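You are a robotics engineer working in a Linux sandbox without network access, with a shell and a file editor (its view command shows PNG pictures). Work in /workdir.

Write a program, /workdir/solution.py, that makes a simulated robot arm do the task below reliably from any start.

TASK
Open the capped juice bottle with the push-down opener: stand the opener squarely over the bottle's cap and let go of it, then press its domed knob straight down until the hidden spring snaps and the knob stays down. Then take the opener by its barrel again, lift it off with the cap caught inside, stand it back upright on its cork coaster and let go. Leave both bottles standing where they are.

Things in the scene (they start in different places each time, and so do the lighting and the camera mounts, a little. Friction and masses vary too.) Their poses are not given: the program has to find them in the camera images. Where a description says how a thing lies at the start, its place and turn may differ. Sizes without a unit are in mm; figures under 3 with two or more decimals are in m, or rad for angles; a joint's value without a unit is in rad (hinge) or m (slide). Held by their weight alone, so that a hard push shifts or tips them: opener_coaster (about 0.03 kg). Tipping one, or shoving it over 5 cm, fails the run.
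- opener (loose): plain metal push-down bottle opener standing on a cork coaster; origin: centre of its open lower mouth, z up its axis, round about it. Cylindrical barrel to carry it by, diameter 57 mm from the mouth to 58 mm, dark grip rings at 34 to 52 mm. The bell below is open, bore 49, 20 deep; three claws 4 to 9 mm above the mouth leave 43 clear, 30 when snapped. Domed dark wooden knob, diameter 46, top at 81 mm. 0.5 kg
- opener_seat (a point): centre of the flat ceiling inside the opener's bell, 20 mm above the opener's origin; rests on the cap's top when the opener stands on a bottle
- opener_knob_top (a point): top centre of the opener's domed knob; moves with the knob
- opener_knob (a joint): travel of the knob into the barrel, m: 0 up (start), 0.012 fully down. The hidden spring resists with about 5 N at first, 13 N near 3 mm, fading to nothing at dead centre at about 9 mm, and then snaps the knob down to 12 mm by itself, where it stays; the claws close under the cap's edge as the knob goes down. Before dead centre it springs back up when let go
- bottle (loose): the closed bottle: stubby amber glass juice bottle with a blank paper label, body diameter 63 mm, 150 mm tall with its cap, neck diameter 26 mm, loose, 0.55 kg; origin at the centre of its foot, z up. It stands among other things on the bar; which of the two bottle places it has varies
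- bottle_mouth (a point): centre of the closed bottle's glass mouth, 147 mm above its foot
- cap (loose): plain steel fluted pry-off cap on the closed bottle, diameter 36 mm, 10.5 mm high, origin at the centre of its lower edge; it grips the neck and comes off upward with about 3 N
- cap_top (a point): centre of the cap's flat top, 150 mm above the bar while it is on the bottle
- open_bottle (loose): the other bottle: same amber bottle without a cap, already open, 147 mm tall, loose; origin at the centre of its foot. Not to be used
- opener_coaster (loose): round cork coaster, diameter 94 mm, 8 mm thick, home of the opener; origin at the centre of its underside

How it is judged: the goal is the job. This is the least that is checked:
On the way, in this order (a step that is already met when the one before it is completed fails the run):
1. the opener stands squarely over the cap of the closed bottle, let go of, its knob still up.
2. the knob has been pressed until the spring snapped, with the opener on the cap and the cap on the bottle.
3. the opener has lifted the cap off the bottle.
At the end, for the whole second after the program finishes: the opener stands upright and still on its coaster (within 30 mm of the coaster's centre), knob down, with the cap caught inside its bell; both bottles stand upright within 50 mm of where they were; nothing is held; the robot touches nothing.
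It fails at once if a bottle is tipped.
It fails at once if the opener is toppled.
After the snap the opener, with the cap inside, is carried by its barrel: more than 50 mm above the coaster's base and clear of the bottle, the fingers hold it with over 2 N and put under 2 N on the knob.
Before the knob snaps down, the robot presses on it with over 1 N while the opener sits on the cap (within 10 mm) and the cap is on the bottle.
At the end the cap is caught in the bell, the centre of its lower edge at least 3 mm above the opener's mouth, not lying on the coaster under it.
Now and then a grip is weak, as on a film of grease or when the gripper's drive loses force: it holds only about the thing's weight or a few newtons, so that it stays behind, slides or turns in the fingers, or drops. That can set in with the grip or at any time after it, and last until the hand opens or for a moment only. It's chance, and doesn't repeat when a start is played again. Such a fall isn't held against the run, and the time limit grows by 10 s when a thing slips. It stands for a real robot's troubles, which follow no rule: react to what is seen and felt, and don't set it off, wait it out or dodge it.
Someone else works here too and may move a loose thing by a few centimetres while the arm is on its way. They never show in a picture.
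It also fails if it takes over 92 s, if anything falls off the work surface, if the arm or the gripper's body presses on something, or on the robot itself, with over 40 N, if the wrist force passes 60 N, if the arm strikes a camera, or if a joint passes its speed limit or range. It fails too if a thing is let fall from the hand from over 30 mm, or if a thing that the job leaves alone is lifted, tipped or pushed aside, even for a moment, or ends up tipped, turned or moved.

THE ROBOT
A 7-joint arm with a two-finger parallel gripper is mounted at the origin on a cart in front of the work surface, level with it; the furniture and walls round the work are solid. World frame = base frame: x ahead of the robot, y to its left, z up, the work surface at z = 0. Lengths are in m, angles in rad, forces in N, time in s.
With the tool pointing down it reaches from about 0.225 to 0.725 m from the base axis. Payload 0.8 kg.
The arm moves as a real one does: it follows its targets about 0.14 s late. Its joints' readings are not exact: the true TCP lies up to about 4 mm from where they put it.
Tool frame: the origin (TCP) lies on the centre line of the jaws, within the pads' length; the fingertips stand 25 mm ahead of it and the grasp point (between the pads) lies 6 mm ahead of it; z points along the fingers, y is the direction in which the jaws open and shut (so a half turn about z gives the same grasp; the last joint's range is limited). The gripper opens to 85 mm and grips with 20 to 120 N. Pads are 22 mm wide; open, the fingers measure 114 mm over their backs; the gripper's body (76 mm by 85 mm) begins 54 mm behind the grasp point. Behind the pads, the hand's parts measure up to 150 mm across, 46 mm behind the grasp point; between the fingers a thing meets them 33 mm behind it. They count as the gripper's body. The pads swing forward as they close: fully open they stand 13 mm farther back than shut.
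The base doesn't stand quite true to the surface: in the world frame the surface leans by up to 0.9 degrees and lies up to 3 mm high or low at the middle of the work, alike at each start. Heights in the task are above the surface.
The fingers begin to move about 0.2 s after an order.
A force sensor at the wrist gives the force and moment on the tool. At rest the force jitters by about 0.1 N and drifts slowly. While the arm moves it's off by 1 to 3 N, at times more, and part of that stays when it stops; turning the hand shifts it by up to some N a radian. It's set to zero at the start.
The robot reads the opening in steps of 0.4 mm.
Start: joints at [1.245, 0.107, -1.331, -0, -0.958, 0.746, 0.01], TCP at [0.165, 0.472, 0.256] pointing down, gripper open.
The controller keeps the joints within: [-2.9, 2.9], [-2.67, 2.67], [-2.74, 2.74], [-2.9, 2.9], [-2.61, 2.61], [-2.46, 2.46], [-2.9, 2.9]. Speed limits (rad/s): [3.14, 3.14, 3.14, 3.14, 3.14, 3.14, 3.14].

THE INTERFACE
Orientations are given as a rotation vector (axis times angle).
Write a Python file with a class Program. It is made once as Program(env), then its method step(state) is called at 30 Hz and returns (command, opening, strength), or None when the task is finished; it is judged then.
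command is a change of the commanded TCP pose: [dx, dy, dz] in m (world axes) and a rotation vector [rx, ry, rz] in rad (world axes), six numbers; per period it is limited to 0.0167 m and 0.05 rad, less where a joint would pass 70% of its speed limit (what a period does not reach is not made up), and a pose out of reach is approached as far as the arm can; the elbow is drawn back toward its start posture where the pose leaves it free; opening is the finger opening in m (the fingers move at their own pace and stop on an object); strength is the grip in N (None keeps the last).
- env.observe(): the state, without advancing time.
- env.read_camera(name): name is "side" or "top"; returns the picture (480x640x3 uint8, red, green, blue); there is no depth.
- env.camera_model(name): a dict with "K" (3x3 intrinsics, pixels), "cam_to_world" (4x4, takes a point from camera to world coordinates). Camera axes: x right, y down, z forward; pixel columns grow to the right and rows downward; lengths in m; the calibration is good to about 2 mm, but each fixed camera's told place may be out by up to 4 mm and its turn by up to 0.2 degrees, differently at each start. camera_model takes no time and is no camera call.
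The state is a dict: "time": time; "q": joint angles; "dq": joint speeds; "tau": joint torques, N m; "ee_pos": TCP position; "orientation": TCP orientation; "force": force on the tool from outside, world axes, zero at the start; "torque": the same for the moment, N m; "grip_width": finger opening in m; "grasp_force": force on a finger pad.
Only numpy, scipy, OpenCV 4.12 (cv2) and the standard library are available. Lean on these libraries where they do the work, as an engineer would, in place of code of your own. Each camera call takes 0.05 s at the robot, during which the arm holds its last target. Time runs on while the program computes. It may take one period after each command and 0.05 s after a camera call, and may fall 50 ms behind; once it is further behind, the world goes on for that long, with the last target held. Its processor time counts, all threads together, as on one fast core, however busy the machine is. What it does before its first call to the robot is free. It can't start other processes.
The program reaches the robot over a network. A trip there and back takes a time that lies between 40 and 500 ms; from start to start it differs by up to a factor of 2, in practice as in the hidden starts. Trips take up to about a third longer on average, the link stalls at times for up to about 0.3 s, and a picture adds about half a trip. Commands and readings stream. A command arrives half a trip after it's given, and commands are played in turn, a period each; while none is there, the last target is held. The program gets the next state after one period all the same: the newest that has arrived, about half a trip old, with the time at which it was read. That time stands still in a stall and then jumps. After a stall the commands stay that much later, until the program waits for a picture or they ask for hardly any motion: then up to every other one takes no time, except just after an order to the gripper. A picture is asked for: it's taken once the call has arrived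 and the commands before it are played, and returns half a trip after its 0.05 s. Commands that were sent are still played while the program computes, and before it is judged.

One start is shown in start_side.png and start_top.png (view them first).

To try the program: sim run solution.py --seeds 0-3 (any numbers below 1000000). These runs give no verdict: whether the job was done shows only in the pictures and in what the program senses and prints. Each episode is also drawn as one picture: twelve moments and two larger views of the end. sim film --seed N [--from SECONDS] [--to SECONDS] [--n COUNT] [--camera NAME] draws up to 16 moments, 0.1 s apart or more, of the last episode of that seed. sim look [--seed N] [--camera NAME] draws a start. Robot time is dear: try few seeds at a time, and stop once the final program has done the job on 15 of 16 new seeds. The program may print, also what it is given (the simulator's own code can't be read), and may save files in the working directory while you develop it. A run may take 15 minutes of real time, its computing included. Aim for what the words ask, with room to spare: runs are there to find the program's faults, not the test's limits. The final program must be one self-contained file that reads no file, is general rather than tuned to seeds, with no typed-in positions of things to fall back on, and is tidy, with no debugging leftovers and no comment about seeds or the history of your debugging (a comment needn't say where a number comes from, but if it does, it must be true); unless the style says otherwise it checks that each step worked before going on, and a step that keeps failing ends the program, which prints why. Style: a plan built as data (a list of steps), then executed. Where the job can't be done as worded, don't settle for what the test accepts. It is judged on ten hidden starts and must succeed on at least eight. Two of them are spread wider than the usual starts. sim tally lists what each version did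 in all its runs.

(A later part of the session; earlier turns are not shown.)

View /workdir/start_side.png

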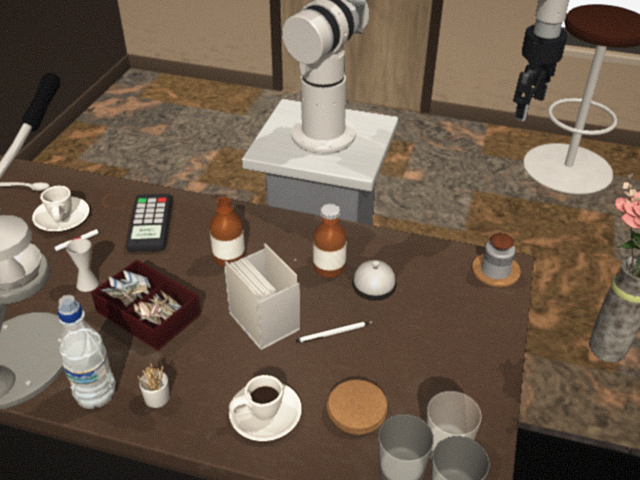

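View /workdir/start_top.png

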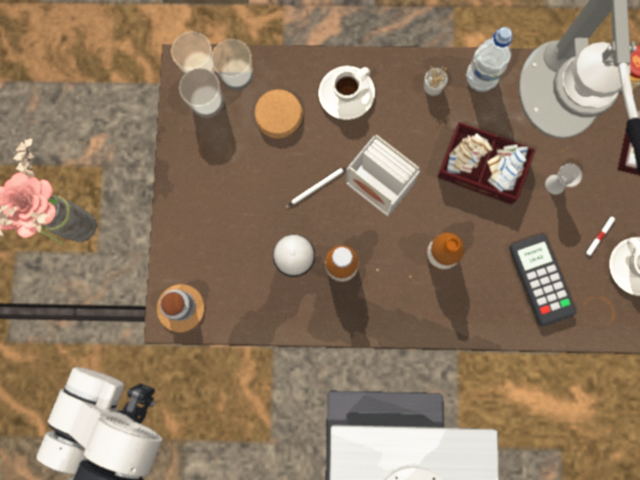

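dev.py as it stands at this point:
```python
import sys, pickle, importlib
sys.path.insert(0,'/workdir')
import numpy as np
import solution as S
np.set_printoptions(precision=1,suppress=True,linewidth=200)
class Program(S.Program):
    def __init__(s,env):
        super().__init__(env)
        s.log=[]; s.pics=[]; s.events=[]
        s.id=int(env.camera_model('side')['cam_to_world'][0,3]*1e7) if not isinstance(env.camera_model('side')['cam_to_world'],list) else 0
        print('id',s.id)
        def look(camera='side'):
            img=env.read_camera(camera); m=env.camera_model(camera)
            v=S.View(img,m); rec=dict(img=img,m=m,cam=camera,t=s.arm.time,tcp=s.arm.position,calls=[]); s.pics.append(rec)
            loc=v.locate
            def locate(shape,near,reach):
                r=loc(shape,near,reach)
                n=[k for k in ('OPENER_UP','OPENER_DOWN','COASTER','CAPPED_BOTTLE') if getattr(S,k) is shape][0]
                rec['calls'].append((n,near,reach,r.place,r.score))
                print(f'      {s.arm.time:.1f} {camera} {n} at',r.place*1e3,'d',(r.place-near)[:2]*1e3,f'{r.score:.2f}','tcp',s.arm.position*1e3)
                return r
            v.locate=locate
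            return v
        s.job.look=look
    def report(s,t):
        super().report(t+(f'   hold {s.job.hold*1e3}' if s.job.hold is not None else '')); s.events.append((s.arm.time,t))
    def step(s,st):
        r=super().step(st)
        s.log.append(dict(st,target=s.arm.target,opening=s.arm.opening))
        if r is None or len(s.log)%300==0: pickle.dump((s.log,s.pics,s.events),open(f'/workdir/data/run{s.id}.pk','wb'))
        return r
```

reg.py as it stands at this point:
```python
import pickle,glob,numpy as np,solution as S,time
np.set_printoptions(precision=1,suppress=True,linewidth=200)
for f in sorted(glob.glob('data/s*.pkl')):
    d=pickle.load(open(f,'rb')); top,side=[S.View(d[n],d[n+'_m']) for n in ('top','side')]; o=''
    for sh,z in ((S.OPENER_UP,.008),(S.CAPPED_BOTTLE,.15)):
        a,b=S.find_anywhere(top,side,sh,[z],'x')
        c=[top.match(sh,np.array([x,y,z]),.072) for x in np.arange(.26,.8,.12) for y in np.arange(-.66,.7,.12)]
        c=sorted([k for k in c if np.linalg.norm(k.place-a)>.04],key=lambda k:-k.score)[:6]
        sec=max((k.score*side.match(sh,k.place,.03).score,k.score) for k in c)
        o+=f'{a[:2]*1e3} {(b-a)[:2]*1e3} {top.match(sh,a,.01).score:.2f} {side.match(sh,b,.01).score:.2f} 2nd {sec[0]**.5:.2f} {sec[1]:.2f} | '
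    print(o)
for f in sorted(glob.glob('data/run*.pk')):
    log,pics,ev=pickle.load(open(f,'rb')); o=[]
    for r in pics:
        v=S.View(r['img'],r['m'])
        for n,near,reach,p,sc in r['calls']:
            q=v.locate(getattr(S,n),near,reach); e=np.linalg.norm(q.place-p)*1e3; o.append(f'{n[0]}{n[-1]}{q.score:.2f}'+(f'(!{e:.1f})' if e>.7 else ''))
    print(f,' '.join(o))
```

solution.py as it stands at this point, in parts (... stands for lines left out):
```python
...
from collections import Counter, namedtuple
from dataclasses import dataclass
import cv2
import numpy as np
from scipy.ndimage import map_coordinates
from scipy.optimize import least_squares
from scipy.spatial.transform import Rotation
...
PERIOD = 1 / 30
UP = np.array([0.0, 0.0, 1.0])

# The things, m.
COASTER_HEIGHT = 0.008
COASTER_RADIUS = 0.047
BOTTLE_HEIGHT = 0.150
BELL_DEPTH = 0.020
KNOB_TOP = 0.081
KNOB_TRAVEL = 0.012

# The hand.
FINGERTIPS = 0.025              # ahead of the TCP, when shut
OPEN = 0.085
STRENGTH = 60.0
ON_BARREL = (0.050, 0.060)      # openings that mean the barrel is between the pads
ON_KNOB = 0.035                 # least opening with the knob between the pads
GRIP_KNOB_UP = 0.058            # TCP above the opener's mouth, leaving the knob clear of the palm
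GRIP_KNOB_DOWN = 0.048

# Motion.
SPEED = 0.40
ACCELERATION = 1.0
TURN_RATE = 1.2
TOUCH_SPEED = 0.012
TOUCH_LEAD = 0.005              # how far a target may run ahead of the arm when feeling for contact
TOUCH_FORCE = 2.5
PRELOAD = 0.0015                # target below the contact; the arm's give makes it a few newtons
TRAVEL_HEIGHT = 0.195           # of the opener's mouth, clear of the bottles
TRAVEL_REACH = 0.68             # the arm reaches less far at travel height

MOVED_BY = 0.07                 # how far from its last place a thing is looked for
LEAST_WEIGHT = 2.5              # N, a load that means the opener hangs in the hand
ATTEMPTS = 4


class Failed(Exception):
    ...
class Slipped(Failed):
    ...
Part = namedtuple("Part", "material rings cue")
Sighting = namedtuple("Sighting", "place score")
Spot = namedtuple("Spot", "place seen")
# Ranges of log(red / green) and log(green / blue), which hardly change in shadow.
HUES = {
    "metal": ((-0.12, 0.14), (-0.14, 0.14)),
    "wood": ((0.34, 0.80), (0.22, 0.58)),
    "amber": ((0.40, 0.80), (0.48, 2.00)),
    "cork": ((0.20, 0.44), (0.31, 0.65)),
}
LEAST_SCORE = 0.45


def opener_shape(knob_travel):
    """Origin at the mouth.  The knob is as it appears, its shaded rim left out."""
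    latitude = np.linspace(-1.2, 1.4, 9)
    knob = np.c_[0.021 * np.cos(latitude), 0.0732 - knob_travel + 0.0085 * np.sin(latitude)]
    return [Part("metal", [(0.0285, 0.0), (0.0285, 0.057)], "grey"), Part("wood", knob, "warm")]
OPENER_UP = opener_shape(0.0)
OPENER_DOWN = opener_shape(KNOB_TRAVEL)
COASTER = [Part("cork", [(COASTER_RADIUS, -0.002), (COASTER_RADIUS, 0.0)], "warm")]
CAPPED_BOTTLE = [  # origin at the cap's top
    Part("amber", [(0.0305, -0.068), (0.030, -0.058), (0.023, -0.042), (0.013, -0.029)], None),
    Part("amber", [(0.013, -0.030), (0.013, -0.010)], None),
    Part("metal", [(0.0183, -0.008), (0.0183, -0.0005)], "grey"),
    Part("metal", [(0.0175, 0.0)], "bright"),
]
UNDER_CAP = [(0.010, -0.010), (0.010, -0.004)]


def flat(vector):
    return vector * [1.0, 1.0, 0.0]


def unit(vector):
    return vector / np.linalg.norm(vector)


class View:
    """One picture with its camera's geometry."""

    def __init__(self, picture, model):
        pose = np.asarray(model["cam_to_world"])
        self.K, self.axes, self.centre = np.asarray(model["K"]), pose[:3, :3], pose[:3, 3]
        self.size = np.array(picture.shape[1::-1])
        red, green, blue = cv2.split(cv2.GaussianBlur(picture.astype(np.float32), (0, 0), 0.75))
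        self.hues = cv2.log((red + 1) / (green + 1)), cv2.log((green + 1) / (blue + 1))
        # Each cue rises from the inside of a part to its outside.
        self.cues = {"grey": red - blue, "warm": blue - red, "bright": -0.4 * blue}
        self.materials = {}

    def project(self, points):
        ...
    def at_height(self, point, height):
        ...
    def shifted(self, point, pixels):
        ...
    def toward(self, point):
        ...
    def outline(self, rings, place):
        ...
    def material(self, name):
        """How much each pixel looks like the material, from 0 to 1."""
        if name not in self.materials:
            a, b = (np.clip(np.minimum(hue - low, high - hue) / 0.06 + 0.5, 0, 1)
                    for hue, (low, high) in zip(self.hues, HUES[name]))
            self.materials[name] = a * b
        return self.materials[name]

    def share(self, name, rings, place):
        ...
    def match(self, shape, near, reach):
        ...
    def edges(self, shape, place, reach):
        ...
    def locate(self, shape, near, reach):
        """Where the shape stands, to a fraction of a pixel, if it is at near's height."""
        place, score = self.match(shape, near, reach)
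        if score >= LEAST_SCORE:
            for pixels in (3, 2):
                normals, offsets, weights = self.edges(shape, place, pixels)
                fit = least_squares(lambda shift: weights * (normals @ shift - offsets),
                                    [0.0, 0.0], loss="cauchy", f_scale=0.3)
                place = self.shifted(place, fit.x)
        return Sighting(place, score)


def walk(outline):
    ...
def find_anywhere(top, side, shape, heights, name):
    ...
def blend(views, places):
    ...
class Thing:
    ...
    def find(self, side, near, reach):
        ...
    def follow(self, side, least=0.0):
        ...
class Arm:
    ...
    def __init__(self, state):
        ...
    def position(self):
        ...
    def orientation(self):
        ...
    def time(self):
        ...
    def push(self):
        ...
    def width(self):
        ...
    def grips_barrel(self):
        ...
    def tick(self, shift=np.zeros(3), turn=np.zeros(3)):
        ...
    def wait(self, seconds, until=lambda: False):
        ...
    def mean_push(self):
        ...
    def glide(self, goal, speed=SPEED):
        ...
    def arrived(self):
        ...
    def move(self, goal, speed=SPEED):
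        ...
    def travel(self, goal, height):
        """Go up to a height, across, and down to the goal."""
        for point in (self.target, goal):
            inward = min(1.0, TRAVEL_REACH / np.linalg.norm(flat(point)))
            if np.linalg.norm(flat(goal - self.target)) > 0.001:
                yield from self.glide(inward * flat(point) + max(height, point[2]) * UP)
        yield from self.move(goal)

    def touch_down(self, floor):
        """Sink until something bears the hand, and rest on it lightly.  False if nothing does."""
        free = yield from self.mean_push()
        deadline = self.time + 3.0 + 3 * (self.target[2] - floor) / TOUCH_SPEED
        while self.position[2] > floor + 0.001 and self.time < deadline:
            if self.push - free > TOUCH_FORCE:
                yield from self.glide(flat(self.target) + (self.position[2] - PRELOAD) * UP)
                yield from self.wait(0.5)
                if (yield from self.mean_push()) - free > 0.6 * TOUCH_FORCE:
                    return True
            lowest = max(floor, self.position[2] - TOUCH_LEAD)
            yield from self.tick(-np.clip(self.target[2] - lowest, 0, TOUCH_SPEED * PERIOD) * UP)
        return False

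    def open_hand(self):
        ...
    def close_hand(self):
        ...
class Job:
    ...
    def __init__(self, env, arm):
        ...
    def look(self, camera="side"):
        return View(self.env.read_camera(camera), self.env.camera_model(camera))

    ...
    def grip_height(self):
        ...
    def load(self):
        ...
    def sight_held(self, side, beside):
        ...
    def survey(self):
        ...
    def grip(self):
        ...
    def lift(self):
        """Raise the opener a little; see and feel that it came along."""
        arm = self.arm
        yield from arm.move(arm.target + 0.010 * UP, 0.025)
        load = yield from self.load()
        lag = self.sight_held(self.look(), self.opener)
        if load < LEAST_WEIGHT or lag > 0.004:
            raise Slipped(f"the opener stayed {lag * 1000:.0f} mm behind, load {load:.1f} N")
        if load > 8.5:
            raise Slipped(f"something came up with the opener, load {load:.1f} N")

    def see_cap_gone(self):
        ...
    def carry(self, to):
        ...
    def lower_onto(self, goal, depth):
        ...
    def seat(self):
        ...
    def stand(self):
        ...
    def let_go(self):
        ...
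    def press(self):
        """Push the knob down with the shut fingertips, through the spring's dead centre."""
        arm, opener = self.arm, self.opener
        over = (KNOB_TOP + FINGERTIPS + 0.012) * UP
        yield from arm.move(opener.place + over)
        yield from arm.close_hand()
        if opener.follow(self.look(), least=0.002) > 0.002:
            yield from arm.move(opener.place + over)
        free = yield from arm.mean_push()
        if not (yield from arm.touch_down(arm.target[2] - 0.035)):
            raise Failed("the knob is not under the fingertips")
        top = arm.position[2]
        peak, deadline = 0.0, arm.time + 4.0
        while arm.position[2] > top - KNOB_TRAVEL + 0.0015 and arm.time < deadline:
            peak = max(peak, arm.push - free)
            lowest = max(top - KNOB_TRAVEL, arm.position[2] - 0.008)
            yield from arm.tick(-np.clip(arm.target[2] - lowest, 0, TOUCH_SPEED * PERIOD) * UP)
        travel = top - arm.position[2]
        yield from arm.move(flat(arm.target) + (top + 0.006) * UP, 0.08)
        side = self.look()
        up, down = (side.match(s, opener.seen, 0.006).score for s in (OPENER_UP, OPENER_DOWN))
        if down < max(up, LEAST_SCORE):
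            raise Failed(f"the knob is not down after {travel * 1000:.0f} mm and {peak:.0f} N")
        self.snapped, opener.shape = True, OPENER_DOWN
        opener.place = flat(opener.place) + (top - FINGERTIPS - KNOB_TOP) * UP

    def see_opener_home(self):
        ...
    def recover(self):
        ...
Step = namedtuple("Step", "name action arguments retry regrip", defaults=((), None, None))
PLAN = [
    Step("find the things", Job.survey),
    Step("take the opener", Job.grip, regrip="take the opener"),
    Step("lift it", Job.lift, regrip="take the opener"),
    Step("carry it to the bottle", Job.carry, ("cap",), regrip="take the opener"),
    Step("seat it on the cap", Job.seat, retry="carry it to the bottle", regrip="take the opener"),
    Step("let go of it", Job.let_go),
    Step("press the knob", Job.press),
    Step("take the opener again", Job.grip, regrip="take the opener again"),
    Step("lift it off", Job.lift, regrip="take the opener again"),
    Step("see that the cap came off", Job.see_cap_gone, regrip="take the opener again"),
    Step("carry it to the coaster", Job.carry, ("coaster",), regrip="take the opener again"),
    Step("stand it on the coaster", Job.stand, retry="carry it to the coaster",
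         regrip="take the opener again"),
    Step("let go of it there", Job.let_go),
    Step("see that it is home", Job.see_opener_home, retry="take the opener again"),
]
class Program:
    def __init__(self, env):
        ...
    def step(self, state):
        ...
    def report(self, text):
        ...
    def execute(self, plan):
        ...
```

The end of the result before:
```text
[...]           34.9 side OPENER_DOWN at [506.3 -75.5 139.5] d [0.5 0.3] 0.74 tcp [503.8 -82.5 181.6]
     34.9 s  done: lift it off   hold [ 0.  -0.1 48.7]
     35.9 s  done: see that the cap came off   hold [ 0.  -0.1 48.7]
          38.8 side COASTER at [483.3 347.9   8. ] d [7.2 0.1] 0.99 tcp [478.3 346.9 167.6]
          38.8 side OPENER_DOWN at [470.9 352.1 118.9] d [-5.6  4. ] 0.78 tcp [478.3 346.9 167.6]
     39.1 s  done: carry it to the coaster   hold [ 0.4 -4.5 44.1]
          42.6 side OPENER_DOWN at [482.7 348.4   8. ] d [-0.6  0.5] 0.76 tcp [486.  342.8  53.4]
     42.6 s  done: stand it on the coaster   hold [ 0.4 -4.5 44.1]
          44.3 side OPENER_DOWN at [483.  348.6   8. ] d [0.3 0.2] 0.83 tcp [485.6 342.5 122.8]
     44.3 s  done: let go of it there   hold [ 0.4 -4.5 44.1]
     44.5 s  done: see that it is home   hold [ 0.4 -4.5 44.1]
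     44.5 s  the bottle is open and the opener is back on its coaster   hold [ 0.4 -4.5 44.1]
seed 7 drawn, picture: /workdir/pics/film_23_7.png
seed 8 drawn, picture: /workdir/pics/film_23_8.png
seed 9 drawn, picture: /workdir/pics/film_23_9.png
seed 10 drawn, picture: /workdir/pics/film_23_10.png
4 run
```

```bash
cd /workdir; python3 -c "
import pickle,numpy as np,solution as S,cv2
T=[]
for id in (14510241,14776560,14677960):
  log,pics,ev=pickle.load(open(f'data/run{id}.pk','rb'))
  r=pics[-1];v=S.View(r['img'],r['m']);p=r['calls'][1][1]
  u=v.project(p+[0,0,.02]).astype(int)-60; sl=np.s_[u[1]:u[1]+120,u[0]:u[0]+120]
  ims=[r['img'][sl][...,::-1]]+[cv2.cvtColor(np.clip(m[sl],0,255).astype(np.uint8),cv2.COLOR_GRAY2BGR) for m in (v.material('metal')*255,v.material('wood')*255,v.cues['grey']*4+60)]
  T.append(cv2.resize(np.hstack(ims),None,fx=4,fy=4,interpolation=cv2.INTER_CUBIC))
cv2.imwrite('pics/z.png',np.vstack(T))
"
```

View /workdir/pics/z.png

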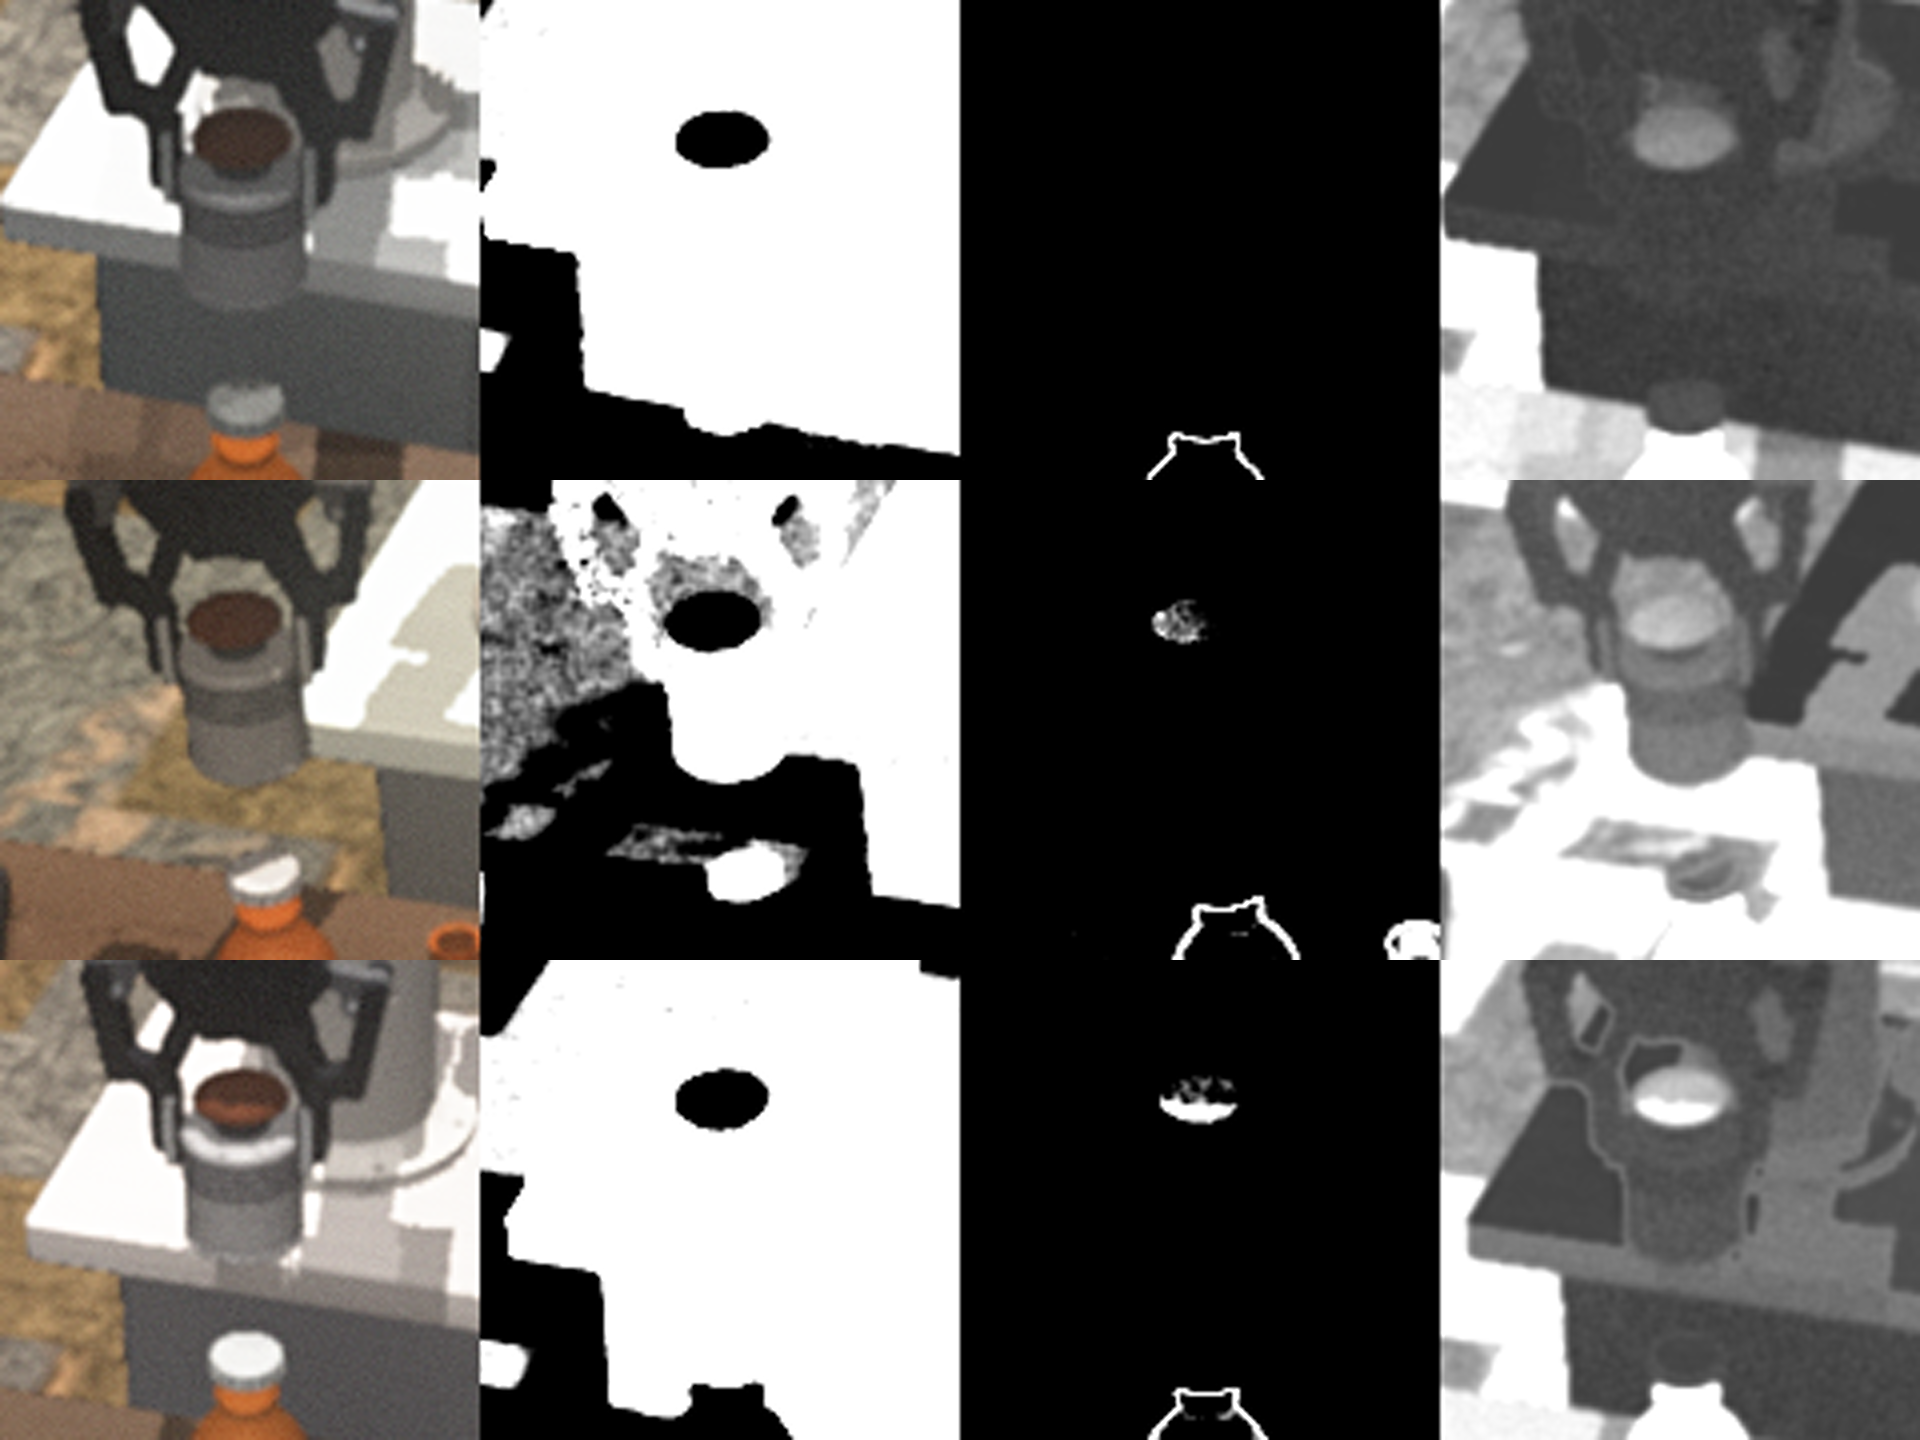

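```bash
cd /workdir; python3 - <<'E'
s=open('solution.py').read()
s=s.replace('''HUES = {
''','''TOP_HUES = {
''').replace('''}
LEAST_SCORE''','''}
# The side camera faces the white cart, whose glare pales the dark knob.
HUES = {"top": TOP_HUES, "side": {**TOP_HUES, "wood": ((0.17, 0.80), (0.05, 0.58))}}
LEAST_SCORE''')
s=s.replace("def __init__(self, picture, model):","def __init__(self, picture, model, hue_ranges):")
s=s.replace("        self.materials = {}\n","        self.hue_ranges, self.materials = hue_ranges, {}\n").replace("zip(self.hues, HUES[name])","zip(self.hues, self.hue_ranges[name])")
s=s.replace("self.env.camera_model(camera))","self.env.camera_model(camera), HUES[camera])")
s=s.replace("lag > 0.004","lag > 0.005")
open('solution.py','w').write(s)
E
sed -i "s/S.View(img,m)/S.View(img,m,S.HUES[camera])/" dev.py; sed -i "s/S.View(r\['img'\],r\['m'\])/S.View(r['img'],r['m'],S.HUES[r['cam']])/; s/S.View(d\[n\],d\[n+'_m'\])/S.View(d[n],d[n+'_m'],S.HUES[n])/" reg.py show.py
cat >> reg.py <<'E'
    o=[]
    for r in pics:
        v=S.View(r['img'],r['m'],S.HUES[r['cam']])
        for n,near,reach,p,sc in r['calls']:
            if n[0]=='O' and r['cam']=='side' and abs(p[2]-.13)<1e-6: o.append(n[-1]+'%.2f/%.2f'%tuple(v.match(s,p,.006).score for s in (S.OPENER_UP,S.OPENER_DOWN)))
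    print('     up/down',' '.join(o))
E
python3 reg.py
```

```text
[467.4 441.5] [1.5 4.4] 0.78 0.80 2nd 0.41 0.32 | [497.5 127.4] [3.1 4.7] 0.75 0.84 2nd 0.24 0.10 | 
[489.3 470.9] [-3.3 -0.6] 0.79 0.79 2nd 0.38 0.28 | [471.4  89.3] [1.5 0. ] 0.80 0.77 2nd 0.25 0.10 | 
[642.9 304.8] [2.3 5.6] 0.78 0.81 2nd 0.49 0.47 | [561.4 -42. ] [6.2 8.2] 0.79 0.89 2nd 0.18 0.06 | 
[403.  438.4] [ 7.5 -1.8] 0.77 0.82 2nd 0.40 0.29 | [473.6  -3.9] [14.2 -1.7] 0.84 0.85 2nd 0.17 0.06 | 
[529.9 413.3] [ 3.8 -2.7] 0.78 0.79 2nd 0.43 0.29 | [479.4   5.2] [12.  -2.9] 0.81 0.83 2nd 0.25 0.12 | 
[478.6 345.8] [-2.7  2. ] 0.73 0.79 2nd 0.43 0.37 | [500.6 -79. ] [5.4 3.1] 0.85 0.87 2nd 0.14 0.04 | 
[514.  435.4] [-6.1 -1.5] 0.79 0.79 2nd 0.42 0.28 | [431.1  65.1] [ 3.4 -0.5] 0.80 0.68 2nd 0.20 0.09 | 
[477.9 469.3] [4.3 0.3] 0.80 0.81 2nd 0.37 0.27 | [426.8 -22.6] [15.6  5.4] 0.82 0.85 2nd 0.23 0.10 | 
[385.5 465.4] [-4.2 -3.7] 0.75 0.79 2nd 0.39 0.30 | [492.7  20.3] [ 3.8 -2.7] 0.83 0.86 2nd 0.26 0.42 | 
[440.1 413.6] [-10.3   0.3] 0.79 0.81 2nd 0.26 0.11 | [467.5 106.6] [-5.5 -0.6] 0.72 0.75 2nd 0.11 0.14 | 
[362.1 315.7] [-1.4 -2.5] 0.73 0.88 2nd 0.39 0.29 | [472.9 -34.8] [ 2.1 -2.9] 0.85 0.86 2nd 0.04 0.16 | 
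[429.  404.2] [-1.6 -0.9] 0.71 0.77 2nd 0.39 0.30 | [438.9 121.9] [ 4.3 -1.4] 0.76 0.68 2nd 0.15 0.36 | 
[482.5 378.6] [-1.5  0.3] 0.75 0.80 2nd 0.56 0.61 | [ 461.8 -106.9] [4.2 2.4] 0.71 0.89 2nd 0.14 0.06 | 
[451.4 439.7] [ 4.6 -8.4] 0.78 0.79 2nd 0.44 0.36 | [432.4 104.8] [10.3 -6.6] 0.77 0.69 2nd 0.16 0.41 | 
[591.7 389.8] [ 2.8 -4.5] 0.76 0.80 2nd 0.37 0.25 | [486.6   0.6] [ 7.6 -3.6] 0.82 0.88 2nd 0.20 0.08 | 
[512.6 426.4] [-5.3  3.4] 0.78 0.81 2nd 0.42 0.35 | [456.5 -88.2] [3.6 5.2] 0.83 0.90 2nd 0.25 0.41 | 
data/run14510241.pk OP0.79 CE0.80 OP0.79 CE0.76 OP0.80 OP0.83 OP0.83 CE0.77 OP0.67(!68.9) CE0.77 OP0.67(!68.8) CE0.77 OP0.67(!68.7) CE0.77 OP0.67(!68.7)
     up/down 
data/run14522293.pk OP0.78 CE0.80 OP0.81 CE0.90 OP0.82 OP0.89 OP0.86 CE0.91 OP0.83 OP0.82 OP0.84 OP0.85 ON0.83 ON0.85 ON0.84 CR0.98 ON0.85 ON0.83 ON0.82
     up/down P0.81/0.71 P0.84/0.73 P0.85/0.76 N0.74/0.83 N0.80/0.85
data/run14634737.pk OP0.72 CE0.84 OP0.79 CE0.87 OP0.80 OP0.85 OP0.83 CE0.84 OP0.87 OP0.80 OP0.80 OP0.79 OP0.82 ON0.84 ON0.84 ON0.80 CR0.99 ON0.89 ON0.82 ON0.81
     up/down P0.79/0.64 P0.79/0.64 P0.80/0.67 P0.82/0.67 N0.65/0.84 N0.68/0.84
data/run14677960.pk OP0.79 CE0.79 OP0.79 CE0.69 OP0.80 OP0.86 OP0.83 CE0.70 OP0.73(!5.7) CE0.70 OP0.73(!2.8) CE0.70 OP0.73(!2.6) CE0.70 OP0.73(!2.7)
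     up/down 
data/run14776560.pk OP0.72 CE0.85 OP0.88 CE0.85 OP0.86 OP0.86 OP0.84 CE0.85 OP0.81(!3.3) CE0.85 OP0.81(!1.6) CE0.85 OP0.81(!1.6) CE0.85 OP0.80(!3.1)
     up/down
```

```bash
cd /workdir; python3 - <<'E'
s=open('solution.py').read()
a=s.index("        peak, deadline = 0.0"); b=s.index("        self.snapped, opener.shape")
s=s[:a]+'''        peak, travel, deadline = 0.0, 0.0, arm.time + 4.0
        while travel < SNAP_TRAVEL and peak < MOST_PRESS and arm.time < deadline:
            yield from arm.sink(max(top - KNOB_TRAVEL, arm.position[2] - PRESS_LEAD))
            peak, travel = max(peak, arm.push - free), top - arm.position[2]
        felt = travel >= SNAP_TRAVEL and arm.push - free < peak / 2
        yield from arm.move(flat(arm.target) + (top + 0.006) * UP, 0.08)
        side = self.look()
        front = opener.seen + 0.016 * side.toward(opener.seen)
        if not felt and side.share("wood", LOWERED_KNOB, front) < 0.5:
            raise Failed(f"the knob is not down after {travel * 1000:.0f} mm and {peak:.0f} N")
'''+s[b:]
s=s.replace('''            lowest = max(floor, self.position[2] - TOUCH_LEAD)
            yield from self.tick(-np.clip(self.target[2] - lowest, 0, TOUCH_SPEED * PERIOD) * UP)
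''','''            yield from self.sink(max(floor, self.position[2] - TOUCH_LEAD))
''')
s=s.replace('''    def touch_down(self, floor):''','''    def sink(self, lowest):
        """One period of slow descent, not below a height."""
        yield from self.tick(-np.clip(self.target[2] - lowest, 0, TOUCH_SPEED * PERIOD) * UP)

    def touch_down(self, floor):''')
s=s.replace('''TOUCH_FORCE = 2.5
''','''TOUCH_FORCE = 2.5
PRESS_LEAD = 0.008
MOST_PRESS = 22.0
''').replace('''KNOB_TRAVEL = 0.012
''','''KNOB_TRAVEL = 0.012
SNAP_TRAVEL = 0.0105            # well past the spring's dead centre
''')
s=s.replace('''UNDER_CAP = [(0.010, -0.010), (0.010, -0.004)]
''','''UNDER_CAP = [(0.010, -0.010), (0.010, -0.004)]  # shows glass only once the cap is off
LOWERED_KNOB = [(0.004, 0.061)]                 # at the knob's front: wood only once it is down
''')
open('solution.py','w').write(s)
s=open('reg.py').read()
s=s.replace("'%.2f/%.2f'%tuple(v.match(s,p,.006).score for s in (S.OPENER_UP,S.OPENER_DOWN))","'%.2f'%v.share('wood',S.LOWERED_KNOB,p+.016*v.toward(p))")
s+='''    c=pics[1]['calls'][-1][3]; print('     amber',' '.join('%.2f'%S.View(r['img'],r['m'],S.HUES['side']).share('amber',S.UNDER_CAP,c) for r in pics[1:]))\n'''
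open('reg.py','w').write(s)
E
python3 reg.py | grep -E 'up/down|amber'; sim run dev.py --seeds 7-9 > out.txt; cut -c1-150 out.txt
```

```text
     up/down 
     amber 0.00 0.00 0.00 0.00 0.00 0.00 0.00 0.00
     up/down P0.00 P0.00 P0.00 N1.00 N1.00
     amber 0.00 0.00 0.00 0.00 0.00 0.00 0.00 0.00 0.00 0.00 0.00 0.00 1.00 1.00 1.00 1.00
     up/down P0.00 P0.00 P0.00 P0.00 N1.00 N1.00
     amber 0.00 0.00 0.00 0.00 0.00 0.00 0.00 0.00 0.00 0.00 0.00 0.00 0.00 0.99 0.99 0.99 0.98
     up/down 
     amber 0.00 0.00 0.00 0.00 0.00 0.00 0.00 0.00
     up/down 
     amber 0.00 0.00 0.00 0.00 0.00 0.00 0.00 0.00
seed 7: ran (48.34 s, 0.1 s of it while the program computed)
  peaks (forces smoothed over 0.04 s; joint_speed as a share of its limit): {'wrist_N': 10.68, 'joint_speed': 0.37}
  printed:
    id 14510241
          0.0 top OPENER_UP at [489.3 470.9   8. ] d [ 0.4 -3.5] 0.79 tcp [162.8 467.4 246.1]
          0.0 side OPENER_UP at [485.9 470.3   8. ] d [-3.4 -0.6] 0.79 tcp [162.8 467.4 246.1]
          0.0 top CAPPED_BOTTLE at [471.4  89.3 150. ] d [-0.3  0.2] 0.80 tcp [162.8 467.4 246.1]
          0.0 side CAPPED_BOTTLE at [473.   89.3 150. ] d [1.6 0. ] 0.76 tcp [162.8 467.4 246.1]
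      0.5 s  done: find the things
          6.0 side OPENER_UP at [486.6 470.5   8. ] d [0.7 0.2] 0.80 tcp [488.  470.5 123.7]
          7.6 side OPENER_UP at [486.6 470.4   8. ] d [ 0.  -0.1] 0.82 tcp [488.9 471.   66.5]
      8.7 s  done: take the opener   hold [ 0.3  0.4 58.4]
      8.8 s  failed: lift it: the grip gave way (opening 56 mm, 16 N)   hold [ 0.3  0.4 58.4]
          10.9 side OPENER_UP at [486.8 473.    8. ] d [0.2 2.5] 0.87 tcp [488.7 471.1  55.7]
          10.9 side OPENER_UP at [486.7 473.1   8. ] d [-0.1  0.1] 0.86 tcp [488.7 471.1  55.7]
          12.3 side OPENER_UP at [486.7 473.    8. ] d [-0.1 -0.1] 0.83 tcp [489.4 473.5  66.9]
     13.4 s  done: take the opener   hold [-0.  -0.2 58.1]
          14.5 side OPENER_UP at [488.3 475.5  18.1] d [1.8 2. ] 0.82 tcp [488.7 473.5  76.1]
     14.5 s  done: lift it   hold [-0.2 -2.3 59.7]
          18.1 side CAPPED_BOTTLE at [473.   89.3 150. ] d [ 0. -0.] 0.77 tcp [441.4  78.2 255.1]
          18.1 side OPENER_UP at [438.9  78.7 195.4] d [-5.4 -2.2] 0.66 tcp [441.4  78.2 255.1]
     18.5 s  done: carry it to the bottle   hold [-0.4 -1.8 55.4]
          23.3 side OPENER_UP at [472.3  89.7 130. ] d [-0.7  0.4] 0.82 tcp [470.6  87.2 186.6]
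     23.3 s  done: seat it on the cap   hold [-0.4 -1.8 55.4]
          25.0 side OPENER_UP at [472.8  89.7 130. ] d [0.5 0. ] 0.81 tcp [470.4  87.4 246.3]
     25.0 s  done: let go of it   hold [-0.4 -1.8 55.4]
          26.5 side OPENER_UP at [472.8  89.7 130. ] d [ 0.  -0.1] 0.81 tcp [471.1  87.3 246.9]
     31.1 s  done: press the knob   hold [-0.4 -1.8 55.4]
          32.2 side OPENER_DOWN at [472.8  89.5 130. ] d [-0.1 -0.2] 0.79 tcp [471.2  87.3 237.4]
          34.0 side OPENER_DOWN at [472.8  89.7 130. ] d [0.  0.1] 0.80 tcp [471.3  87.  173.6]
     35.2 s  done: take the opener again   hold [ 0.2  0.  48.4]
          36.3 side OPENER_DOWN at [475.8  90.3 139.6] d [3.5 0.8] 0.79 tcp [470.9  87.  183.1]
     36.3 s  done: lift it off   hold [ 0.2  0.3 51.3]
     37.6 s  done: see that the cap came off   hold [ 0.2  0.3 51.3]
          40.5 side COASTER at [490.2 470.5   8. ] d [4.3 0.2] 0.99 tcp [489.1 471.6 170.9]
          40.5 side OPENER_DOWN at [483.3 473.1 119.5] d [-3.4  1.9] 0.81 tcp [489.1 471.6 170.9]
     40.8 s  done: carry it to the coaster   hold [ 0.  -1.3 48.2]
          45.0 side OPENER_DOWN at [490.7 472.3   8. ] d [0.6 1.8] 0.82 tcp [493.3 470.2  56.4]
     45.0 s  done: stand it on the coaster   hold [ 0.  -1.3 48.2]
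          46.7 side OPENER_DOWN at [490.9 472.3   8. ] d [ 0.2 -0. ] 0.81 tcp [493.1 470.2 126. ]
     46.7 s  done: let go of it there   hold [ 0.  -1.3 48.2]
     47.0 s  done: see that it is home   hold [ 0.  -1.3 48.2]
     47.0 s  the bottle is open and the opener is back on its coaster   hold [ 0.  -1.3 48.2]
seed 8: ran (54.08 s, 0.16 s of it while the program computed)
  peaks (forces smoothed over 0.04 s; joint_speed as a share of its limit): {'wrist_N': 10.82, 'joint_speed': 0.36}
  printed:
    id 14776560
          0.0 top OPENER_UP at [362.1 315.7   8. ] d [ 1.2 -0.2] 0.72 tcp [162.7 467.4 246.1]
          0.0 side OPENER_UP at [360.6 313.2   8. ] d [-1.4 -2.5] 0.88 tcp [162.7 467.4 246.1]
          0.0 top CAPPED_BOTTLE at [472.9 -34.8 150. ] d [-2.1  0.3] 0.85 tcp [162.7 467.4 246.1]
          0.0 side CAPPED_BOTTLE at [474.9 -37.6 150. ] d [ 2.  -2.8] 0.85 tcp [162.7 467.4 246.1]
      0.6 s  done: find the things
          5.7 side OPENER_UP at [361.2 313.3   8. ] d [0.6 0.2] 0.86 tcp [361.6 313.8 123.6]
          7.3 side OPENER_UP at [361.2 313.3   8. ] d [-0. -0.] 0.86 tcp [362.3 314.4  66.2]
      8.5 s  done: take the opener   hold [-0.2 -0.2 58. ]
      9.1 s  failed: lift it: the grip gave way (opening 56 mm, 16 N)   hold [-0.2 -0.2 58. ]
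          14.3 side OPENER_UP at [356.3 311.2   8. ] d [-4.9 -2.1] 0.86 tcp [361.2 313.4  69.3]
          14.3 side OPENER_UP at [356.2 311.2   8. ] d [-0.1  0. ] 0.86 tcp [361.2 313.4  69.3]
          15.2 side OPENER_UP at [355.7 311.1   8. ] d [-0.5 -0.1] 0.85 tcp [357.1 311.6  65.8]
     16.4 s  done: take the opener   hold [-0.2 -0.4 58. ]
          17.6 side OPENER_UP at [356.4 310.5  17.8] d [ 0.5 -0.7] 0.84 tcp [356.8 312.1  75.7]
     17.6 s  done: lift it   hold [-0.2  0.3 58.3]
          21.0 side CAPPED_BOTTLE at [475. -38. 150.] d [ 0.1 -0.4] 0.85 tcp [444.3 -47.9 253.3]
          21.0 side OPENER_UP at [442.2 -50.6 195. ] d [-4.7 -0.8] 0.80 tcp [444.3 -47.9 253.3]
     21.4 s  done: carry it to the bottle   hold [ 0.3 -0.8 55. ]
          26.0 side OPENER_UP at [473.7 -39.  130. ] d [-1.2 -1.4] 0.81 tcp [473.3 -37.  186.4]
          29.4 side OPENER_UP at [475.1 -37.5 130. ] d [0.2 0.1] 0.81 tcp [474.8 -35.7 186.5]
     29.4 s  done: seat it on the cap   hold [ 0.3 -0.8 55. ]
          31.1 side OPENER_UP at [475.5 -37.8 130. ] d [ 0.4 -0.2] 0.82 tcp [474.4 -35.7 245.8]
     31.1 s  done: let go of it   hold [ 0.3 -0.8 55. ]
          32.6 side OPENER_UP at [475.5 -37.7 130. ] d [-0.   0.1] 0.85 tcp [475.1 -36.2 246.5]
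     37.2 s  done: press the knob   hold [ 0.3 -0.8 55. ]
          38.3 side OPENER_DOWN at [475.4 -37.7 130. ] d [-0.1  0.1] 0.81 tcp [475.  -36.3 236.3]
          40.1 side OPENER_DOWN at [475.5 -37.8 130. ] d [ 0.  -0.1] 0.81 tcp [475.3 -36.4 172.7]
     41.3 s  done: take the opener again   hold [-0.1 -0.4 47.9]
          42.6 side OPENER_DOWN at [480.  -35.7 139.8] d [4.7 2. ] 0.79 tcp [474.9 -36.2 182.2]
     42.6 s  done: lift it off   hold [-0.1 -0.3 51.9]
     43.9 s  done: see that the cap came off   hold [-0.1 -0.3 51.9]
          46.7 side COASTER at [358.8 314.7   8. ] d [-1.8  1.5] 0.91 tcp [362.2 314.5 170.7]
          46.7 side OPENER_DOWN at [356.4 312.6 118.8] d [-4.8 -0.9] 0.81 tcp [362.2 314.5 170.7]
     47.1 s  done: carry it to the coaster   hold [-0.2  0.2 48.1]
          50.7 side OPENER_DOWN at [360.6 313.5   8. ] d [0.  0.3] 0.81 tcp [362.4 315.3  56.8]
     50.7 s  done: stand it on the coaster   hold [-0.2  0.2 48.1]
          52.5 side OPENER_DOWN at [361.1 313.7   8. ] d [0.5 0.2] 0.82 tcp [361.8 314.7 125.9]
     52.5 s  done: let go of it there   hold [-0.2  0.2 48.1]
     52.7 s  done: see that it is home   hold [-0.2  0.2 48.1]
     52.7 s  the bottle is open and the opener is back on its coaster   hold [-0.2  0.2 48.1]
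seed 9: ran (44.98 s, 0.31 s of it while the program computed)
  peaks (forces smoothed over 0.04 s; joint_speed as a share of its limit): {'wrist_N': 10.71, 'joint_speed': 0.37}
  printed:
    id 14677960
          0.0 top OPENER_UP at [514.  435.4   8. ] d [-0.2 -1.4] 0.79 tcp [162.7 467.4 246.1]
          0.0 side OPENER_UP at [507.9 433.8   8. ] d [-6.1 -1.6] 0.79 tcp [162.7 467.4 246.1]
          0.0 top CAPPED_BOTTLE at [431.1  65.1 150. ] d [-1.4 -0.7] 0.79 tcp [162.7 467.4 246.1]
          0.0 side CAPPED_BOTTLE at [434.5  64.6 150. ] d [ 3.4 -0.5] 0.69 tcp [162.7 467.4 246.1]
      0.6 s  done: find the things
          6.2 side OPENER_UP at [507.8 434.    8. ] d [-0.   0.1] 0.80 tcp [512.  435.2 124.2]
          8.0 side OPENER_UP at [507.8 434.1   8. ] d [-0.   0.1] 0.86 tcp [512.  434.8  66.6]
      9.2 s  done: take the opener   hold [ 0.3  0.4 58.2]
          10.3 side OPENER_UP at [509.8 436.   17.4] d [2.6 2.6] 0.83 tcp [511.4 434.5  75.6]
     10.3 s  done: lift it   hold [ 0.1 -2.3 60.7]
          14.1 side CAPPED_BOTTLE at [434.6  64.6 150. ] d [0.1 0. ] 0.70 tcp [400.6  53.2 256.2]
          14.1 side OPENER_UP at [397.9  52.4 195.4] d [-8.1 -3.5] 0.73 tcp [400.6  53.2 256.2]
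     14.5 s  done: carry it to the bottle   hold [-0.2 -1.4 54.5]
          19.4 side OPENER_UP at [433.5  64.5 130. ] d [-1.  -0.1] 0.76 tcp [429.3  63.1 185.9]
     19.4 s  done: seat it on the cap   hold [-0.2 -1.4 54.5]
          21.2 side OPENER_UP at [434.1  65.  130. ] d [0.5 0.5] 0.77 tcp [429.   63.1 245.6]
     21.2 s  done: let go of it   hold [-0.2 -1.4 54.5]
          22.7 side OPENER_UP at [434.  65. 130.] d [-0.1  0. ] 0.77 tcp [429.8  63.8 246.3]
     27.5 s  done: press the knob   hold [-0.2 -1.4 54.5]
          28.7 side OPENER_DOWN at [433.8  65.  130. ] d [-0.2 -0. ] 0.74 tcp [429.8  63.9 237.2]
          30.5 side OPENER_DOWN at [433.7  65.1 130. ] d [-0.1  0.2] 0.74 tcp [429.8  63.7 173.4]
     31.7 s  done: take the opener again   hold [ 0.1  0.1 48.3]
          32.9 side OPENER_DOWN at [433.   65.9 139.7] d [-0.4  0.7] 0.73 tcp [429.3  63.9 182.9]
     32.9 s  done: lift it off   hold [ 0.3 -0.6 48.2]
     34.2 s  done: see that the cap came off   hold [ 0.3 -0.6 48.2]
          37.3 side COASTER at [503.2 433.9   8. ] d [-4.7  0.1] 1.00 tcp [512.9 434.8 166.7]
          37.3 side OPENER_DOWN at [508.  434.6 118.5] d [-0.5 -0.1] 0.83 tcp [512.9 434.8 166.7]
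     37.6 s  done: carry it to the coaster   hold [ 0.3 -0.4 47.7]
          41.5 side OPENER_DOWN at [504.1 436.5   8. ] d [0.9 2.6] 0.82 tcp [508.3 434.9  54.1]
     41.5 s  done: stand it on the coaster   hold [ 0.3 -0.4 47.7]
          43.3 side OPENER_DOWN at [504.3 436.5   8. ] d [ 0.2 -0.1] 0.81 tcp [508.3 435.1 123.9]
     43.3 s  done: let go of it there   hold [ 0.3 -0.4 47.7]
     43.6 s  done: see that it is home   hold [ 0.3 -0.4 47.7]
     43.6 s  the bottle is open and the opener is back on its coaster   hold [ 0.3 -0.4 47.7]
seed 7 drawn, picture: /workdir/pics/film_26_7.png
seed 8 drawn, picture: /workdir/pics/film_26_8.png
seed 9 drawn, picture: /workdir/pics/film_26_9.png
3 run
```

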